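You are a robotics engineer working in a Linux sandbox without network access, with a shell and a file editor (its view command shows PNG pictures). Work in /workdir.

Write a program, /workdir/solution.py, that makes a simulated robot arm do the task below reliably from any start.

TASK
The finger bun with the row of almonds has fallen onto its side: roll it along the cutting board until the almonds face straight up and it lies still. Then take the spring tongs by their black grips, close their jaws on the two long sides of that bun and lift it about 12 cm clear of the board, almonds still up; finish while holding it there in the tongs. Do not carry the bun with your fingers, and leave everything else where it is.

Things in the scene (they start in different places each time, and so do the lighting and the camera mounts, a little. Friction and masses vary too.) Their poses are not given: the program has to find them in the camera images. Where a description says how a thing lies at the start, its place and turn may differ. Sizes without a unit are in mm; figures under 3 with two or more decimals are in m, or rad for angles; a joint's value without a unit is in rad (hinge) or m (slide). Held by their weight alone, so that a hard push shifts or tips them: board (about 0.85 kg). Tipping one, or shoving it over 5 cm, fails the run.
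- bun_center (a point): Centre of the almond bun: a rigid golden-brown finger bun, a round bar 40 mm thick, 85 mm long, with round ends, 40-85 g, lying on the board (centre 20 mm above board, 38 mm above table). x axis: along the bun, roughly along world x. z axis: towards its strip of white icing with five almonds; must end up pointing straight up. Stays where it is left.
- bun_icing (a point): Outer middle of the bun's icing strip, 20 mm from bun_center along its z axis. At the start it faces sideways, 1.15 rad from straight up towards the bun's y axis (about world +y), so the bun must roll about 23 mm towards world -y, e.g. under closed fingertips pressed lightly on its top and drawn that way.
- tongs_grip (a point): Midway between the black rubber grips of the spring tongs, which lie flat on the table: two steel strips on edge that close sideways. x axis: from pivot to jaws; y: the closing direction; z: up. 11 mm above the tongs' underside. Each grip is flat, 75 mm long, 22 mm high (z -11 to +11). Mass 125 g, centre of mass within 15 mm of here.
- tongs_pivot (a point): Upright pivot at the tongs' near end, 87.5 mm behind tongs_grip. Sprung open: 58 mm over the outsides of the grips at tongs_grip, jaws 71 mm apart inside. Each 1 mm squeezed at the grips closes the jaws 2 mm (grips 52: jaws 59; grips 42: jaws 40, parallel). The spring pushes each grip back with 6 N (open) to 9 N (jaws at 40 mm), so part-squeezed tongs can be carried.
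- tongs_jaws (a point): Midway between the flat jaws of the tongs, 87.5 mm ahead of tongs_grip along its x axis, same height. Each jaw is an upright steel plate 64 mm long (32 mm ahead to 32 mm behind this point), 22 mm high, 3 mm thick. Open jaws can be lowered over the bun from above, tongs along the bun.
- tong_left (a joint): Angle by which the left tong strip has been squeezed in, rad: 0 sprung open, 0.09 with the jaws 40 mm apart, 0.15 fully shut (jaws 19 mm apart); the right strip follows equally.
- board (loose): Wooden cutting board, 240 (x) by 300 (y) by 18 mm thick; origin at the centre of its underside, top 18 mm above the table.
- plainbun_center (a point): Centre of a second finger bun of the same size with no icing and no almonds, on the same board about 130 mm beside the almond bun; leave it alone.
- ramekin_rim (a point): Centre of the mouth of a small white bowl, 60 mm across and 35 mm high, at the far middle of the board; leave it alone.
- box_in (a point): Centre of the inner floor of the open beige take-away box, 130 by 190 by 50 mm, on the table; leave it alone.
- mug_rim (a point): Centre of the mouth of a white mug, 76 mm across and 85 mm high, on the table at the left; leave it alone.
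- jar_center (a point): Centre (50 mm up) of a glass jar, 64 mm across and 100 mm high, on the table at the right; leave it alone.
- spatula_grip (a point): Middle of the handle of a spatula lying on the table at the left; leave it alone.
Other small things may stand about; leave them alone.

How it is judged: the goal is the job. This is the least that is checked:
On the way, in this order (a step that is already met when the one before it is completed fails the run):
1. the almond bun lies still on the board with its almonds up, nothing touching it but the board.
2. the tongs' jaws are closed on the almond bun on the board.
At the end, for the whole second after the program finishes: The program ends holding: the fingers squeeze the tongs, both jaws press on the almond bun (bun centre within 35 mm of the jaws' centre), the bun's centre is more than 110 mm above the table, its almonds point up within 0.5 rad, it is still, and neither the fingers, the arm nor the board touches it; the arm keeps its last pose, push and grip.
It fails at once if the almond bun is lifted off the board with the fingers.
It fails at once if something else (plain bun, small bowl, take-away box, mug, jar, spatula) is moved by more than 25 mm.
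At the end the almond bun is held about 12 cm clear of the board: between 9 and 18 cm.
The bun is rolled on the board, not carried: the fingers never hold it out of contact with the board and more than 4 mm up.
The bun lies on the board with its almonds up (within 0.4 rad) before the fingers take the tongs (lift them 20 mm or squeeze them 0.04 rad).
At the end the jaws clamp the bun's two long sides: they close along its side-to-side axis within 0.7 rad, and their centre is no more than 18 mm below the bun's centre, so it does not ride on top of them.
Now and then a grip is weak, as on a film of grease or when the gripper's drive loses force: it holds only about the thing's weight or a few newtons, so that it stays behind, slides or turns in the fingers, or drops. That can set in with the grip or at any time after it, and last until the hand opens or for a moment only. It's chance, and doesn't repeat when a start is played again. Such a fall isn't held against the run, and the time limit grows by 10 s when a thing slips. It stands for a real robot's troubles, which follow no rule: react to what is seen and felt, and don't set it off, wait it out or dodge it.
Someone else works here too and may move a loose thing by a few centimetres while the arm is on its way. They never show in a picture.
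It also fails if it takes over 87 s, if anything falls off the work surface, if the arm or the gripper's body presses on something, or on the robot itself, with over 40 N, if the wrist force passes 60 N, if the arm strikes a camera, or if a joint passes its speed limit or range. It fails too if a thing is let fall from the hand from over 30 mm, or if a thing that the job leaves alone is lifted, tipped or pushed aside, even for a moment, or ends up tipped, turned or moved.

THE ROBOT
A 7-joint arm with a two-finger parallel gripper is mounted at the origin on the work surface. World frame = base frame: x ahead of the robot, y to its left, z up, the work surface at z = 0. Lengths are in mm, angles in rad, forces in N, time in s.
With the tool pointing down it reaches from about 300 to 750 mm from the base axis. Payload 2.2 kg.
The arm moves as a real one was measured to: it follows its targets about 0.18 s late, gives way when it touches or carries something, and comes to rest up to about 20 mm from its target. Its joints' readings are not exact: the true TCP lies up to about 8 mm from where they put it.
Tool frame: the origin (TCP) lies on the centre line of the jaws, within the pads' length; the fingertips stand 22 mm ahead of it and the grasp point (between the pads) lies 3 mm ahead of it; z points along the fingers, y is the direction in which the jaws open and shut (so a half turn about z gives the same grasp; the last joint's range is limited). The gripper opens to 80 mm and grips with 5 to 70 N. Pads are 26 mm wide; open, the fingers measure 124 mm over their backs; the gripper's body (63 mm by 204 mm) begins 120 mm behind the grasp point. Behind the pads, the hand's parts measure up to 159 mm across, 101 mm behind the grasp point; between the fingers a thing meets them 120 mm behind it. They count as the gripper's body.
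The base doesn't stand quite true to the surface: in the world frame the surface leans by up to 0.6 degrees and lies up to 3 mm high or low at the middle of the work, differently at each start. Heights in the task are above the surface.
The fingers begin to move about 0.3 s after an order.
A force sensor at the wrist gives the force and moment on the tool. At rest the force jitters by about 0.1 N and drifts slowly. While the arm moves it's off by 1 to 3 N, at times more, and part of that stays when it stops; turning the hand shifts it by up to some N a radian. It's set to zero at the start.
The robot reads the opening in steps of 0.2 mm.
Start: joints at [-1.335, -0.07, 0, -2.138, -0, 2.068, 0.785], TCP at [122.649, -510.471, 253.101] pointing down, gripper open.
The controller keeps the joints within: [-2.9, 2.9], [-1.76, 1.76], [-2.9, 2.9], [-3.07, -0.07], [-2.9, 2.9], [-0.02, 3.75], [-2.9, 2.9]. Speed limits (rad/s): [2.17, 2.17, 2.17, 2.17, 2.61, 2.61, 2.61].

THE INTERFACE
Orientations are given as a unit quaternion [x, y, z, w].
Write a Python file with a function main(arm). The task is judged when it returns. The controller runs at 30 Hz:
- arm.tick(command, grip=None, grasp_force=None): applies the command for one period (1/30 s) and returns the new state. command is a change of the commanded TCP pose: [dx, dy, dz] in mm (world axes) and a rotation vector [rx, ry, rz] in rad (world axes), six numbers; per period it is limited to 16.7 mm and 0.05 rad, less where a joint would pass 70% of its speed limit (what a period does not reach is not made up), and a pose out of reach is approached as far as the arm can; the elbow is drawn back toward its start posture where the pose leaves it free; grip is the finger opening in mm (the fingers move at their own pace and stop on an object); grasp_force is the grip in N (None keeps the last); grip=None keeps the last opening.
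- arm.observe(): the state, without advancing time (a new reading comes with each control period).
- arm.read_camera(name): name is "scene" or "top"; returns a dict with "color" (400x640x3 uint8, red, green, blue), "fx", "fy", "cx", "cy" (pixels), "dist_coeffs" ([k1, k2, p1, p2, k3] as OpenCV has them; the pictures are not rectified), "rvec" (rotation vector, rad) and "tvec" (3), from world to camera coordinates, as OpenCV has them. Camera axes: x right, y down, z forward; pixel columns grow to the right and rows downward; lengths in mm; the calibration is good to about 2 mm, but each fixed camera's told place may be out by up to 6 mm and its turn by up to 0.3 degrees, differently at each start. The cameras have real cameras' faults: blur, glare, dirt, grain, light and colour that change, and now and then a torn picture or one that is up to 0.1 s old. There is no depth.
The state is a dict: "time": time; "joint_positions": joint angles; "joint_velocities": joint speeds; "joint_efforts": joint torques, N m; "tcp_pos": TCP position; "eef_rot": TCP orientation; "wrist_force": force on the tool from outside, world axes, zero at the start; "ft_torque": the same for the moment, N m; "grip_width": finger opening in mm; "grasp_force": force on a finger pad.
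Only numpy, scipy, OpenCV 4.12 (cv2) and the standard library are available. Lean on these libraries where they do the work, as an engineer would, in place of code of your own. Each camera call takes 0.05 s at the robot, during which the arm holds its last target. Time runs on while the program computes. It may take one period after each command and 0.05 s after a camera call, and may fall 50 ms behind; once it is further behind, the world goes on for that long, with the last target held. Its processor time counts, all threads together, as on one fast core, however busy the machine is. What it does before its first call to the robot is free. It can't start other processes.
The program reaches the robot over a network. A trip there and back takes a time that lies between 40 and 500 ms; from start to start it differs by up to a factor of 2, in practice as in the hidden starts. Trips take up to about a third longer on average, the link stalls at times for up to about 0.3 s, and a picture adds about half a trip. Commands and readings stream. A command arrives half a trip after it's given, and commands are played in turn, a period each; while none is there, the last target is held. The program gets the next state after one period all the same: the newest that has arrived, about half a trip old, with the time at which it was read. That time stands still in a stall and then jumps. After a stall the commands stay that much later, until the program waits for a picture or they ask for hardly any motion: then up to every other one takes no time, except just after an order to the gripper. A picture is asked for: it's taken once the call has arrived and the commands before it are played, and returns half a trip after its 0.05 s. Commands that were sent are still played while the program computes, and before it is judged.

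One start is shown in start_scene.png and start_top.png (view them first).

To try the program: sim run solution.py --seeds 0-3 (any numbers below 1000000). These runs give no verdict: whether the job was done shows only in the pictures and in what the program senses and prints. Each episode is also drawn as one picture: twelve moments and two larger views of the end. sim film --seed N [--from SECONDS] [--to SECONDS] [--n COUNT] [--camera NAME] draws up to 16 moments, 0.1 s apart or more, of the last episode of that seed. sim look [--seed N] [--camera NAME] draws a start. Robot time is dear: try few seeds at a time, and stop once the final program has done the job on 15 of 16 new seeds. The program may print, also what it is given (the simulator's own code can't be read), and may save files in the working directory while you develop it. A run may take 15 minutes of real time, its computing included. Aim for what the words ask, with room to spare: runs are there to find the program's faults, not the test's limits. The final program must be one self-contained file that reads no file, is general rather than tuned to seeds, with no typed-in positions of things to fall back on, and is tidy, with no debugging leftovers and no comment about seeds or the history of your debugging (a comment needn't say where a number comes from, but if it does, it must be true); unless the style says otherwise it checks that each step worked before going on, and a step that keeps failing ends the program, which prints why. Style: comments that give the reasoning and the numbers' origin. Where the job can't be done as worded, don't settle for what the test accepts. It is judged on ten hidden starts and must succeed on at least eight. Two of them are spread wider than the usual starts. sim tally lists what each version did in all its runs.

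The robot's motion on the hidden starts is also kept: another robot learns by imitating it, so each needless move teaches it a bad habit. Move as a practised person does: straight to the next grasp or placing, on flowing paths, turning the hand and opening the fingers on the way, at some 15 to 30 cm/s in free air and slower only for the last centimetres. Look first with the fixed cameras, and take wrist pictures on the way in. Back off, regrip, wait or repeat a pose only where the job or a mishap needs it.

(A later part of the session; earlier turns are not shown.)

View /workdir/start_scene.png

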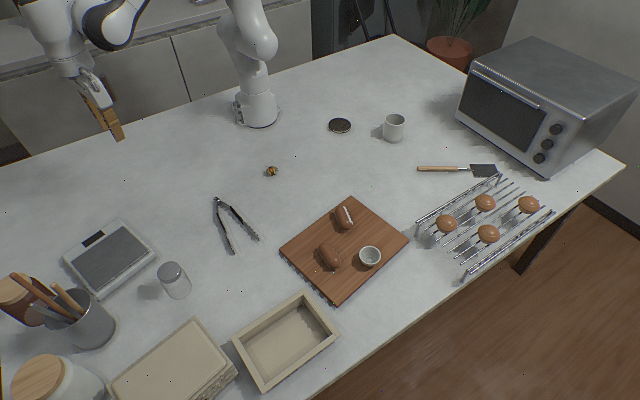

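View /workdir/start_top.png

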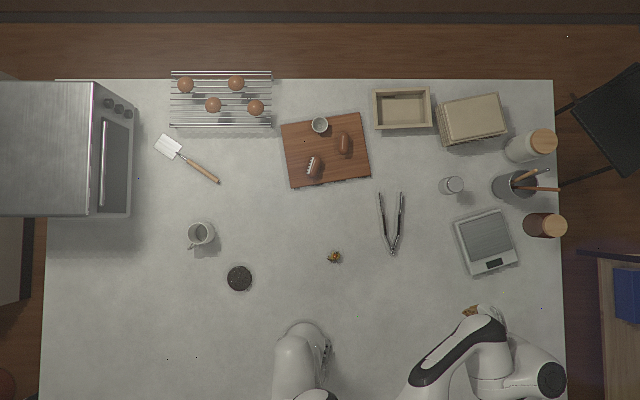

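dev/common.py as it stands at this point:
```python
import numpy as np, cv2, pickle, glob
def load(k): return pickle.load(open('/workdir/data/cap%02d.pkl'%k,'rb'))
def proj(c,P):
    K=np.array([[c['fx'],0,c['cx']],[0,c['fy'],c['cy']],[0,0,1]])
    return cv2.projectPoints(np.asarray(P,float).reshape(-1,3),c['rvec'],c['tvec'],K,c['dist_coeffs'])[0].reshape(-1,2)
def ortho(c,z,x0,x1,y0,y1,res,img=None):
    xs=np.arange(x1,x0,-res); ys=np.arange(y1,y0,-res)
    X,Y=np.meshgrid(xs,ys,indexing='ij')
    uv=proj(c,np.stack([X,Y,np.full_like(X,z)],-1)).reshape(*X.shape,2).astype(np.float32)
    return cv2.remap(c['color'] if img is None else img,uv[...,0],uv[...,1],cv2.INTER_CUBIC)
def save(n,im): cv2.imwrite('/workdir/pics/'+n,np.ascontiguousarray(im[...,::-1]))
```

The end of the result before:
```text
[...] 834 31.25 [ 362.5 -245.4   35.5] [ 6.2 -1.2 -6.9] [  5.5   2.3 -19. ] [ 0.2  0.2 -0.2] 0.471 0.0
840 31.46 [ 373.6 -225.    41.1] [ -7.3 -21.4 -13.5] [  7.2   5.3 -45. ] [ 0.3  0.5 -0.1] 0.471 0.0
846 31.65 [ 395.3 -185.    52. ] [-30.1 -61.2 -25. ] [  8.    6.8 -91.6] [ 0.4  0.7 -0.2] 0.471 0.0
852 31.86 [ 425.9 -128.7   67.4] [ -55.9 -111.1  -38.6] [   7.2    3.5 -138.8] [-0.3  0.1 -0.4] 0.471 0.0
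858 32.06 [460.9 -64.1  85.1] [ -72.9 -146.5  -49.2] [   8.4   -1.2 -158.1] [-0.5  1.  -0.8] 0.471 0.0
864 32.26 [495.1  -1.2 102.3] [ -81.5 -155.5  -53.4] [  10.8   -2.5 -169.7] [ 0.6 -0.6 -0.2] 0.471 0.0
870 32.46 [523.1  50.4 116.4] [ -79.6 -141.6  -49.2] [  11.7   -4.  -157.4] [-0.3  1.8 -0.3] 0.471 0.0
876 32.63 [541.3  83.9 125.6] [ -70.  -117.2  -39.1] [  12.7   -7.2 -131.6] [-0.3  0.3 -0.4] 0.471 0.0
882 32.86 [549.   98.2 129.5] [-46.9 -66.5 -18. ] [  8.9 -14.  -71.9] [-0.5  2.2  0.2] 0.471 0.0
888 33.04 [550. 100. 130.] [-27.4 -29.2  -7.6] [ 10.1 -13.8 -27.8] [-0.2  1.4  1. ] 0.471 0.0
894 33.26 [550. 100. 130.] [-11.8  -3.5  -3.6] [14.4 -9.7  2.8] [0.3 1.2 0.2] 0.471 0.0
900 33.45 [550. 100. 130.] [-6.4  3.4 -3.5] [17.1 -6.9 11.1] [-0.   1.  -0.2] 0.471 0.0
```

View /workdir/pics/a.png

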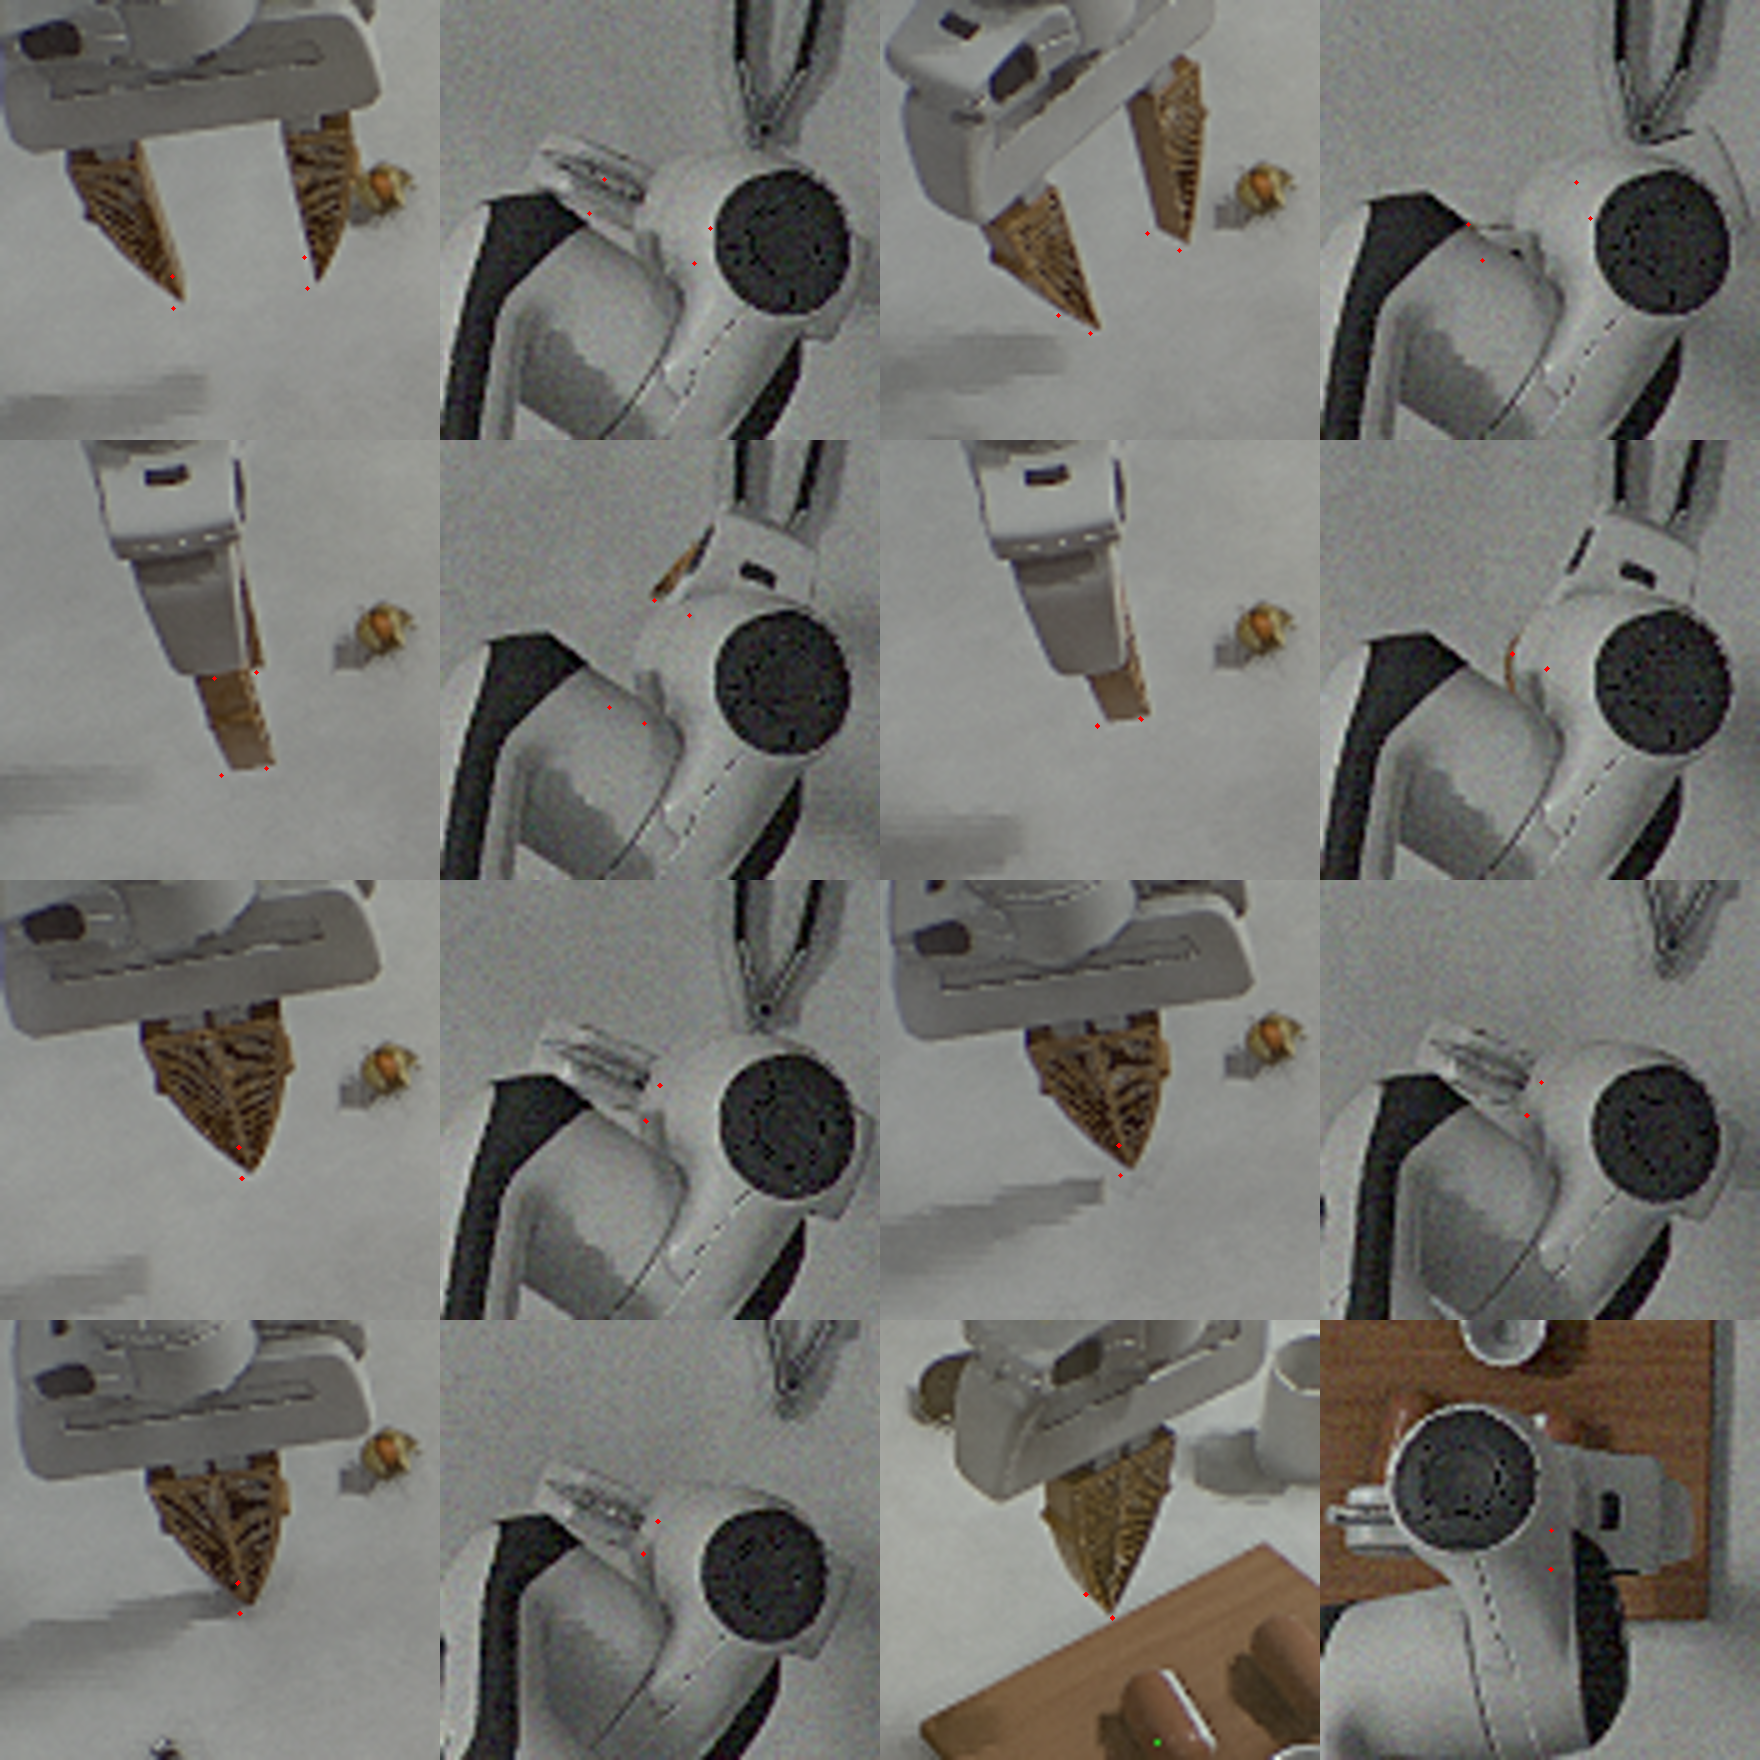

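```bash
cd /workdir/dev; cat > kin.py <<'E'
import numpy as np
from scipy.spatial.transform import Rotation as R
DH=[(0,333,0),(0,0,-np.pi/2),(0,316,np.pi/2),(82.5,0,np.pi/2),(-82.5,384,-np.pi/2),(0,0,np.pi/2),(88,0,np.pi/2)]
def fk(q,L=107+103.4):
    T=np.eye(4);ax=[];o=[]
    for (a,d,al),t in zip(DH,q):
        ca,sa,c,s=np.cos(al),np.sin(al),np.cos(t),np.sin(t)
        T=T@np.array([[c,-s,0,a],[s*ca,c*ca,-sa,-d*sa],[s*sa,c*sa,ca,d*ca],[0,0,0,1]])
        ax.append(T[:3,2]);o.append(T[:3,3])
    p=T[:3,3]+L*T[:3,2]; Rm=T[:3,:3]@R.from_euler('z',-np.pi/4).as_matrix()
    ax=np.array(ax);o=np.array(o)
    return p,Rm,np.vstack([np.cross(ax,p-o).T,ax.T])
E
cat > id.py <<'E'
from common import *
from kin import *
np.set_printoptions(precision=1,suppress=True,linewidth=200)
log,pics=pickle.load(open('../data/probe.pkl','rb'))
for i in (0,100,500,890):
    s=log[i][2];p,Rm,J=fk(s['joint_positions'],0); print(Rm.T@(s['tcp_pos']-p),(R.from_matrix(Rm).inv()*R.from_quat(s['eef_rot'])).as_rotvec()*1000, s['joint_positions']*1000)
s=log[0][2];p,Rm,J=fk(s['joint_positions'],0);L=(Rm.T@(s['tcp_pos']-p))[2]
q0=np.array([-1.335,-0.07,0,-2.138,0,2.068,0.785]);q=q0.copy()
for i,(p,qt,s) in enumerate(log):
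    for it in range(3):
        pp,Rm,J=fk(q,L); e=np.r_[p-pp,(R.from_quat(qt)*R.from_matrix(Rm).inv()).as_rotvec()]
        Jp=np.linalg.pinv(J); q=q+Jp@e
    n=np.eye(7)[2]-Jp@J[:,2]; q=q+n/n[2]*(s['joint_positions'][2]-q[2])*0.2
    if i%10==0: print(i,(q-s['joint_positions'])*1000,s['joint_velocities']*1000,s['joint_positions'][2]*1000)
E
python3 id.py
```

```text
[ -0.   -0.  290.3] [ 0.  -0.   0.4] [-1335.    -70.6     0.  -2141.7    -0.   2067.8   785. ]
[  0.   -0.  290.3] [0.  0.  0.4] [ -750.3    -1.7   196.7 -2505.1     9.   2493.    648.5]
[  0.   -0.  290.3] [0.  0.  0.4] [ -582.5   136.    -13.9 -2607.8     9.   2736.3   601.1]
[ -0.   -0.  290.3] [ 0.  -0.   0.4] [ -122.1   126.1   273.7 -2265.    -36.7  2400.3   975.6]
0 [-0.   0.4  0.   3.6  0.   0.1  0.4] [ 1.8  0.7  1.7 -2.5  1.5  0.9  0.1] 0.021319119446607287
10 [ 16.9 -14.1   5.7 -27.5   0.6  16.8 -10.6] [-0.2  2.2  0.6  2.3  1.3  0.4 -1.8] -0.010015545436953344
20 [  99.4  -63.5   19.2 -139.5    3.5   86.1  -51.8] [ 53.2  -0.9  41.8 -71.3  -3.9  -1.   -2.1] 2.6230335524972075
30 [ 203.5  -82.1   20.4 -207.6   13.2  149.7  -83.6] [ 235.9 -106.9  174.1 -373.2    0.6  250.4 -123.4] 41.45642642051027
40 [ 258.5    4.6   10.6 -135.4   15.   164.   -74.5] [ 401.7  -66.5  264.5 -427.9   58.5  370.2 -141.8] 117.37168811610896
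50 [218.   93.7  -0.1 -22.2  -9.1 130.5 -53.7] [ 426.1   36.3  262.9 -256.4    1.6  340.5  -73.4] 202.73451078706
60 [ 90.2  75.6 -13.3  26.2 -24.6  55.6 -33.7] [286.5 241.1 107.   -1.9   1.1 234.3 -46.9] 273.5504245403927
70 [  4.8  23.4  -2.9  26.6 -18.2   7.4 -23.4] [101.6  75.8   0.8  13.  -27.9  51.9  -9.1] 284.0892171491438
80 [-14.6  16.8   7.7  22.6 -15.9   4.3 -18.8] [ 77.5   1.8 -89.2   5.   -0.7  -1.1 -15.5] 268.40211358593706
90 [-16.7  16.7  11.3  22.3 -15.2   4.3 -17.5] [ 83.6  -2.8 -81.3  -2.1  -0.5  -1.    1.5] 239.37890621964036
100 [-18.7  16.6  13.3  22.3 -14.2   4.3 -35.2] [-0.2 -1.   1.  -0.6  1.7  2.2  0. ] 196.69810673861951
110 [ -12.8   16.5    7.5   22.3  -13.8    4.3 -261.8] [  55.     1.1  -54.2    0.7    0.8   -0.  -374. ] 185.08176708333758
120 [ -12.2   16.4    8.1   22.3  -13.3    4.2 -377.5] [   39.7    -0.8   -46.4    -1.4     1.5    -1.5 -1149.2] 167.78522342787178
130 [  -6.3   16.4    3.    22.3  -12.9    4.3 -272.1] [   42.3    -2.8   -44.      0.3     2.5    -1.1 -1079.8] 158.34759499713337
140 [ -8.8  16.4   4.1  22.3 -12.7   4.3 -33.6] [  39.7    1.6  -38.6   -0.7   -0.8    0.6 -144.5] 143.82994239110164
150 [-23.5  16.3  18.3  22.3 -12.3   4.2 -18.8] [-0.2 -0.9 -2.2 -2.3  0.2  0.1  0.3] 114.18786618482116
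160 [  -9.3   16.3    4.3   22.3  -11.8    4.3 -150. ] [ 27.4   3.6 -24.    2.2   1.4   1.6 -99.7] 111.31586002482247
170 [  -9.4   16.3    4.7   22.3  -11.7    4.3 -384.8] [  23.4   -0.5  -26.6   -1.     2.    -1.3 -900.1] 102.67062157506487
180 [  -6.5   16.3    3.5   22.3  -11.4    4.3 -283.1] [   20.4     2.5   -22.5    -1.     -0.8     0.  -1120.4] 95.28095751069375
190 [ -6.4  16.2   3.   22.3 -11.2   4.2 -46.5] [  23.8    0.2  -19.7    0.9   -2.7    0.8 -264.1] 87.9504545839515
200 [ -8.1  16.1   3.1  22.3 -11.1   4.3 -20.3] [ 22.    0.8 -20.3   1.2  -0.1  -2.  -11.1] 80.41536117101599
210 [ -7.1  16.1   2.2  22.3 -10.8   4.3 -19.4] [ 1.1  1.4 -3.9  1.3 -2.2 -1.3 -0.5] 71.11233801617108
220 [ -7.1  16.1   2.2  22.3 -10.7   4.3 -19.4] [ 15.1  -0.2 -18.6   0.6   2.8   1.1   1.1] 66.20729760124757
230 [ -7.2  16.    2.3  22.3 -10.6   4.3 -19.5] [ 17.1  -0.8 -17.5  -1.    0.2  -2.8   2.7] 60.676608827990705
240 [ -6.8  16.    1.9  22.3 -10.5   4.3 -19.5] [ 13.5   1.5 -13.2  -3.2  -0.    1.9   0.6] 55.72644911528072
250 [ -8.7  16.    3.9  22.3 -10.3   4.3 -19. ] [ 0.5 -1.7 -2.   1.4 -0.4 -0.3 -1.3] 47.79886152133989
260 [ -5.4  16.    0.8  22.3 -10.2   4.3  73.1] [  7.6  -0.3 -14.3   0.   -0.4  -0.5  -1.3] 46.455100655916276
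270 [ -0.2  16.    1.3  22.3 -10.    4.3 328.5] [ 13.2   0.5 -16.7   0.3  -0.6   0.3 577. ] 39.80149284038835
280 [ -1.5  16.    0.5  22.3  -9.9   4.3 476.4] [  23.6    0.3  -15.4   -2.4   -0.4    0.2 1295.1] 34.85439735809944
290 [ -2.8  15.9   0.9  22.3  -9.8   4.3 453.2] [  13.7   -0.   -17.    -2.1    0.7    0.8 1454.9] 29.03905304279175
300 [ -3.1  16.    1.3  22.3  -9.6   4.3 247.5] [   8.5    1.4  -11.9    1.    -1.3   -1.7 1007.4] 23.673133843615528
310 [-1.8 15.9  1.1 22.3 -9.6  4.3 66.2] [  3.7   2.6  -5.5   0.6  -4.1  -1.4 336.7] 20.418497431544505
320 [-0.1 15.9  0.6 22.2 -9.5  4.3 25.6] [-1.9 -2.  -2.2 -0.4  1.3 -3.9 14.7] 18.797810244820585
330 [-0.3 16.6  0.1 19.6 -9.5  7.6 23.2] [-0.3 -1.5 -0.9  0.4  0.7 -0.4 -0.2] 17.809163350390616
340 [-15.2  33.2  -3.2 -36.   -9.9  80.    4. ] [ -0.3  43.2 -18.9  -2.4  -0.4  43.1  -1.1] 16.464521739978565
350 [-31.1  35.5   2.  -62.7  -9.6 108.5 -21.2] [  -0.   133.8  -67.1 -213.7    1.1  334.2    0.4] 1.9701616383800535
360 [-18.5   0.8   4.1 -10.1  -7.6  26.4 -25.2] [-13.   59.9 -11.8 -75.2   1.4 125.6  -9.2] -13.36417650595747
370 [-12.7  -3.1   0.5  -4.7  -6.9  17.2 -25.1] [-1.3  0.1  1.  -2.6 -1.2  1.8 -2.5] -13.896686454236733
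380 [-12.    3.8   0.1  -4.7  -6.5  23.9 -25.3] [ 0.   0.9 -1.8 -2.2 -0.1 -2.7  1.4] -13.898596072551383
390 [-11.6  13.9   0.   -4.1  -6.1  31.4 -25.6] [-3.6 19.3 -2.3 -4.1  0.9 28.1  0.6] -13.89325089133792
400 [-11.1  14.6   0.   -3.3  -5.7  31.1 -25.8] [ 0.9 37.2 -0.2 -2.7  0.2 36.2 -2.5] -13.895861387777032
410 [-10.7  14.5   0.1  -2.9  -5.2  30.8 -25.9] [ 0.1 34.8  2.7 -1.3  0.7 31.   2.2] -13.917011690051439
420 [-10.3  15.3   0.1  -2.3  -4.7  31.1 -26.1] [-0.1 32.8 -1.5 -2.6  1.1 27.4  0.1] -13.92976563938482
430 [-10.1  19.8   0.   -1.7  -4.2  34.8 -26.4] [-0.8 29.8  0.5 -0.7  1.7 28.6  1.7] -13.889438913497088
440 [ -9.7  19.6   0.1  -0.9  -3.6  33.8 -26.6] [-2.1 34.8 -1.8  1.3  1.1 33.6 -0.7] -13.898948592314667
450 [ -9.5  25.9   0.1   0.1  -3.   38.6 -27. ] [-2.4  1.5 -3.5 -3.1 -0.2 -3.8 -3.1] -13.907942618944553
460 [ -9.4  37.8   0.1   1.8  -2.4  48.1 -27.4] [ 1.7 -0.6  1.1 -3.9  3.5 11.2 -1.4] -13.925689217834625
470 [ -9.3  49.9   0.1   4.5  -1.7  55.8 -27.9] [ 0.8  0.3  1.5 -5.9  0.9  7.1 -3. ] -13.87671224550904
480 [ -9.1  57.3   0.1   6.7  -1.2  59.5 -28.2] [-1.1  2.   2.4 -3.8  0.7  8.6  0.9] -13.906197836681944
490 [ -9.1  57.3  -0.    7.9  -1.2  56.9 -28.2] [ 0.9  3.1  3.1  0.1  0.5  0.7 -0.7] -13.907588721058177
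500 [ -9.1  57.3   0.    7.9  -1.2  56.9 -28.3] [ 1.3 -0.6 -2.2  1.9 -1.2 -0.7 -0. ] -13.905691912466523
510 [ -9.1  57.3  -0.    7.9  -1.2  56.9 -28.3] [ 1.4 -0.5  1.7  3.3  1.9 -1.7 -1.9] -13.901472414227895
520 [ -9.1  53.1  -0.    7.5  -1.4  53.1 -28.1] [-2.3  2.  -1.  -1.4 -0.5  0.4 -2.1] -13.931983708147715
530 [ -9.1  35.8  -0.2   5.7  -2.3  37.7 -27.4] [ 1.7 -0.7  1.1  0.7 -1.1 -0.5 -3.3] -13.900979406435413
540 [ -9.3   9.3  -0.2   3.4  -3.7  13.2 -26.5] [ 0.7 -2.2  0.2  0.6  1.  -0.9 -1.2] -13.926744714655145
550 [ -9.6 -15.   -0.1   2.   -4.9 -10.5 -25.6] [-1.  -2.8 -0.7  0.3  0.8 -1.2  1.3] -13.926751027916477
560 [ -9.6 -27.7  -0.1   1.5  -5.5 -23.2 -25.2] [-3.2 -4.9 -1.1  0.7 -0.3  0.6  1. ] -13.905867781129668
570 [ -8.3 -26.5   0.    1.4  -5.6 -25.5 -24.6] [  2.  -15.7   0.4   0.5  -3.4   0.1  -0.1] -13.942113913507745
580 [ -8.3 -24.1  -0.    1.4  -5.6 -25.5 -24.6] [-0.1 -3.4  1.1  0.5  2.   3.1  0.8] -13.908483033533289
590 [ -6.7 -25.5   0.6  -0.8  -5.8 -24.7 -22.2] [ 1.5 -0.4  0.9  0.6 -1.2 -1.2  2.2] -13.897739654995686
600 [  0.1 -30.5   0.8  -8.1  -6.1 -22.3 -14.4] [-0.3 -1.3  9.7 -1.2 -1.4  1.7 -0.1] -13.429581005931777
610 [  3.8 -35.3  -0.8 -15.4  -7.  -20.   -6.1] [-1.3  0.  15.1  2.  -2.5 -0.1 -1.3] -8.08773629188635
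620 [  6.4 -39.4  -0.8 -21.9  -8.2 -17.7   2.5] [-1.1 -6.3 13.3 -9.3 -4.3 -0.6  1.3] -3.136281526045666
630 [  9.  -40.   -0.8 -23.1  -9.3 -15.5  11. ] [  0.4 -15.9  14.3 -19.3  -2.3  -2.3  -2. ] 1.8198680844919002
640 [ 11.5 -39.6  -0.5 -23.3 -10.2 -13.3  19.6] [  6.8 -14.5   5.5 -20.6   1.8   1.2  -4.3] 6.493725714075517
650 [  9.5 -37.5  -0.6 -20.9 -10.4 -12.4  22.9] [ 16.1 -15.7   3.7 -16.7   0.9  -1.8  -1.2] 8.159562465471106
660 [ -3.3 -28.2  -1.5  -8.4 -10.6 -14.6  15.1] [-0.3  1.4  2.5 -3.4 -0.8 -3.3 -0. ] 9.319625180259022
670 [-11.3 -23.4  -1.3  -1.4 -10.7 -16.8   7.4] [-4.   1.  -0.8 -0.8 -1.2  1.1  2.7] 9.32663444804527
680 [-18.  -18.5  -0.1   5.7 -10.6 -19.1  -0.5] [ -0.6  -1.6 -15.4   2.8  -0.5   2.5   1. ] 7.083869341823158
690 [-21.1 -13.7  -0.1  12.9  -9.7 -21.4  -8.8] [ -4.9   0.5 -11.2  -0.1   0.2   0.3  -0. ] 2.822133371623136
700 [-21.   -8.8  -0.1  19.3  -8.8 -23.8 -17. ] [-10.6   0.7  -5.3   8.5   1.7   0.2  -2.7] -0.7850098405002485
710 [-19.2  -3.2   0.7  24.1  -8.5 -26.5 -21. ] [-13.7  -0.3  -5.9  12.5   1.4  -0.3  -1. ] -2.9307236781956694
720 [ -8.5   4.    1.3  31.   -8.2 -30.1 -16.1] [-6.4 -1.7 -0.4 10.1  0.8 -0.7 -1.1] -4.689739805189427
730 [ -2.8  11.2   0.8  36.4  -8.  -32.9 -11.1] [ -1.1  -1.1  -1.4  17.6  -1.3 -13.4  -1.2] -4.6436411662789565
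740 [  2.3  18.4   0.8  40.6  -7.8 -31.7  -6.2] [  0.5  -0.   -1.3  23.1  -0.5 -17.9   1.5] -4.652658361074569
750 [  7.1  24.    0.2  43.4  -7.8 -30.2  -1.3] [-0.1 17.   8.  31.1  1.2 -9.8  2. ] -3.9554515608020018
760 [  8.9  23.9  -0.4  43.8  -8.6 -30.6   4.1] [ 6.  24.3  4.3 32.5 -1.7 -9.6 -0.3] -0.8979040426925844
770 [  6.7  19.5  -0.5  37.5  -9.  -28.6   6.3] [ 10.7  20.6   3.8  34.   -2.6 -14.6  -0.3] 0.43104741846251104
780 [ -1.6   5.3  -1.   16.2  -9.2 -21.4   1.6] [ 3.3 12.5  0.9 14.2 -2.1 -4.9  1.4] 1.3570551591542337
790 [ -6.8  -2.6  -0.8   4.9  -9.2 -16.9  -3.2] [-3.1  1.9  0.2 -1.7  0.6 -4.8 -1.9] 1.3510340828554748
800 [-11.7  -9.9  -0.8  -6.   -9.2 -12.3  -8.2] [ 1.  -0.5 -0.8  3.6 -0.7 -2.3  2.2] 1.332694748762131
810 [-16.5 -17.   -0.4 -15.4  -9.2  -8.2 -13.3] [  1.   -1.1  -8.2 -16.9   0.5   2.3   0.2] 0.7796501588131908
820 [-19.8 -24.2  -0.5 -23.3  -8.7  -4.6 -18.7] [ -4.9   1.   -9.3 -17.4  -0.3   1.    0.4] -0.7608749744578454
830 [-17.6 -29.7   0.4 -24.   -8.5  -2.4 -21.9] [ -7.1  -1.8  -0.3 -10.6   0.8   2.6  -0.3] -2.7085980472504256
840 [ 36.3 -53.9  14.1 -26.2 -10.9 -19.4  15.6] [-10.   -1.7  -2.7 -16.1  -2.9  -0.2  -1.4] -3.7953328333959786
850 [207.5 -99.3  36.1  -6.7 -11.4 -83.7 126.5] [ 39.  -31.1  65.2 -12.   -2.3   0.5   0.5] 0.18422138328347384
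860 [ 349.1  -53.9   22.4  116.9  -14.8 -168.7  220.6] [ 363.5 -171.1  270.8   -1.2    1.7 -166.4  344.9] 57.20366526995101
870 [ 314.9   74.4  -10.2  269.   -36.6 -198.   175. ] [ 472.7  -46.6  322.5  301.5    0.1 -330.1  426.7] 164.32939219878597
880 [ 177.6  126.7  -21.2  250.6  -49.7 -140.4   95.8] [ 400.5  125.8  170.9  497.2  -99.2 -346.9  321.5] 248.5076959136345
890 [ 40.1  62.1  -7.3 104.7 -32.  -59.5  37.6] [ 224.2  235.2   -0.5  382.6  -56.5 -173.3   96.2] 273.7382099617596
900 [ -4.1  15.5   3.   34.6 -26.9 -30.3  27.9] [ 77.9  45.2 -74.6  55.6   0.6 -19.4  -2.9] 267.7483035483762
```

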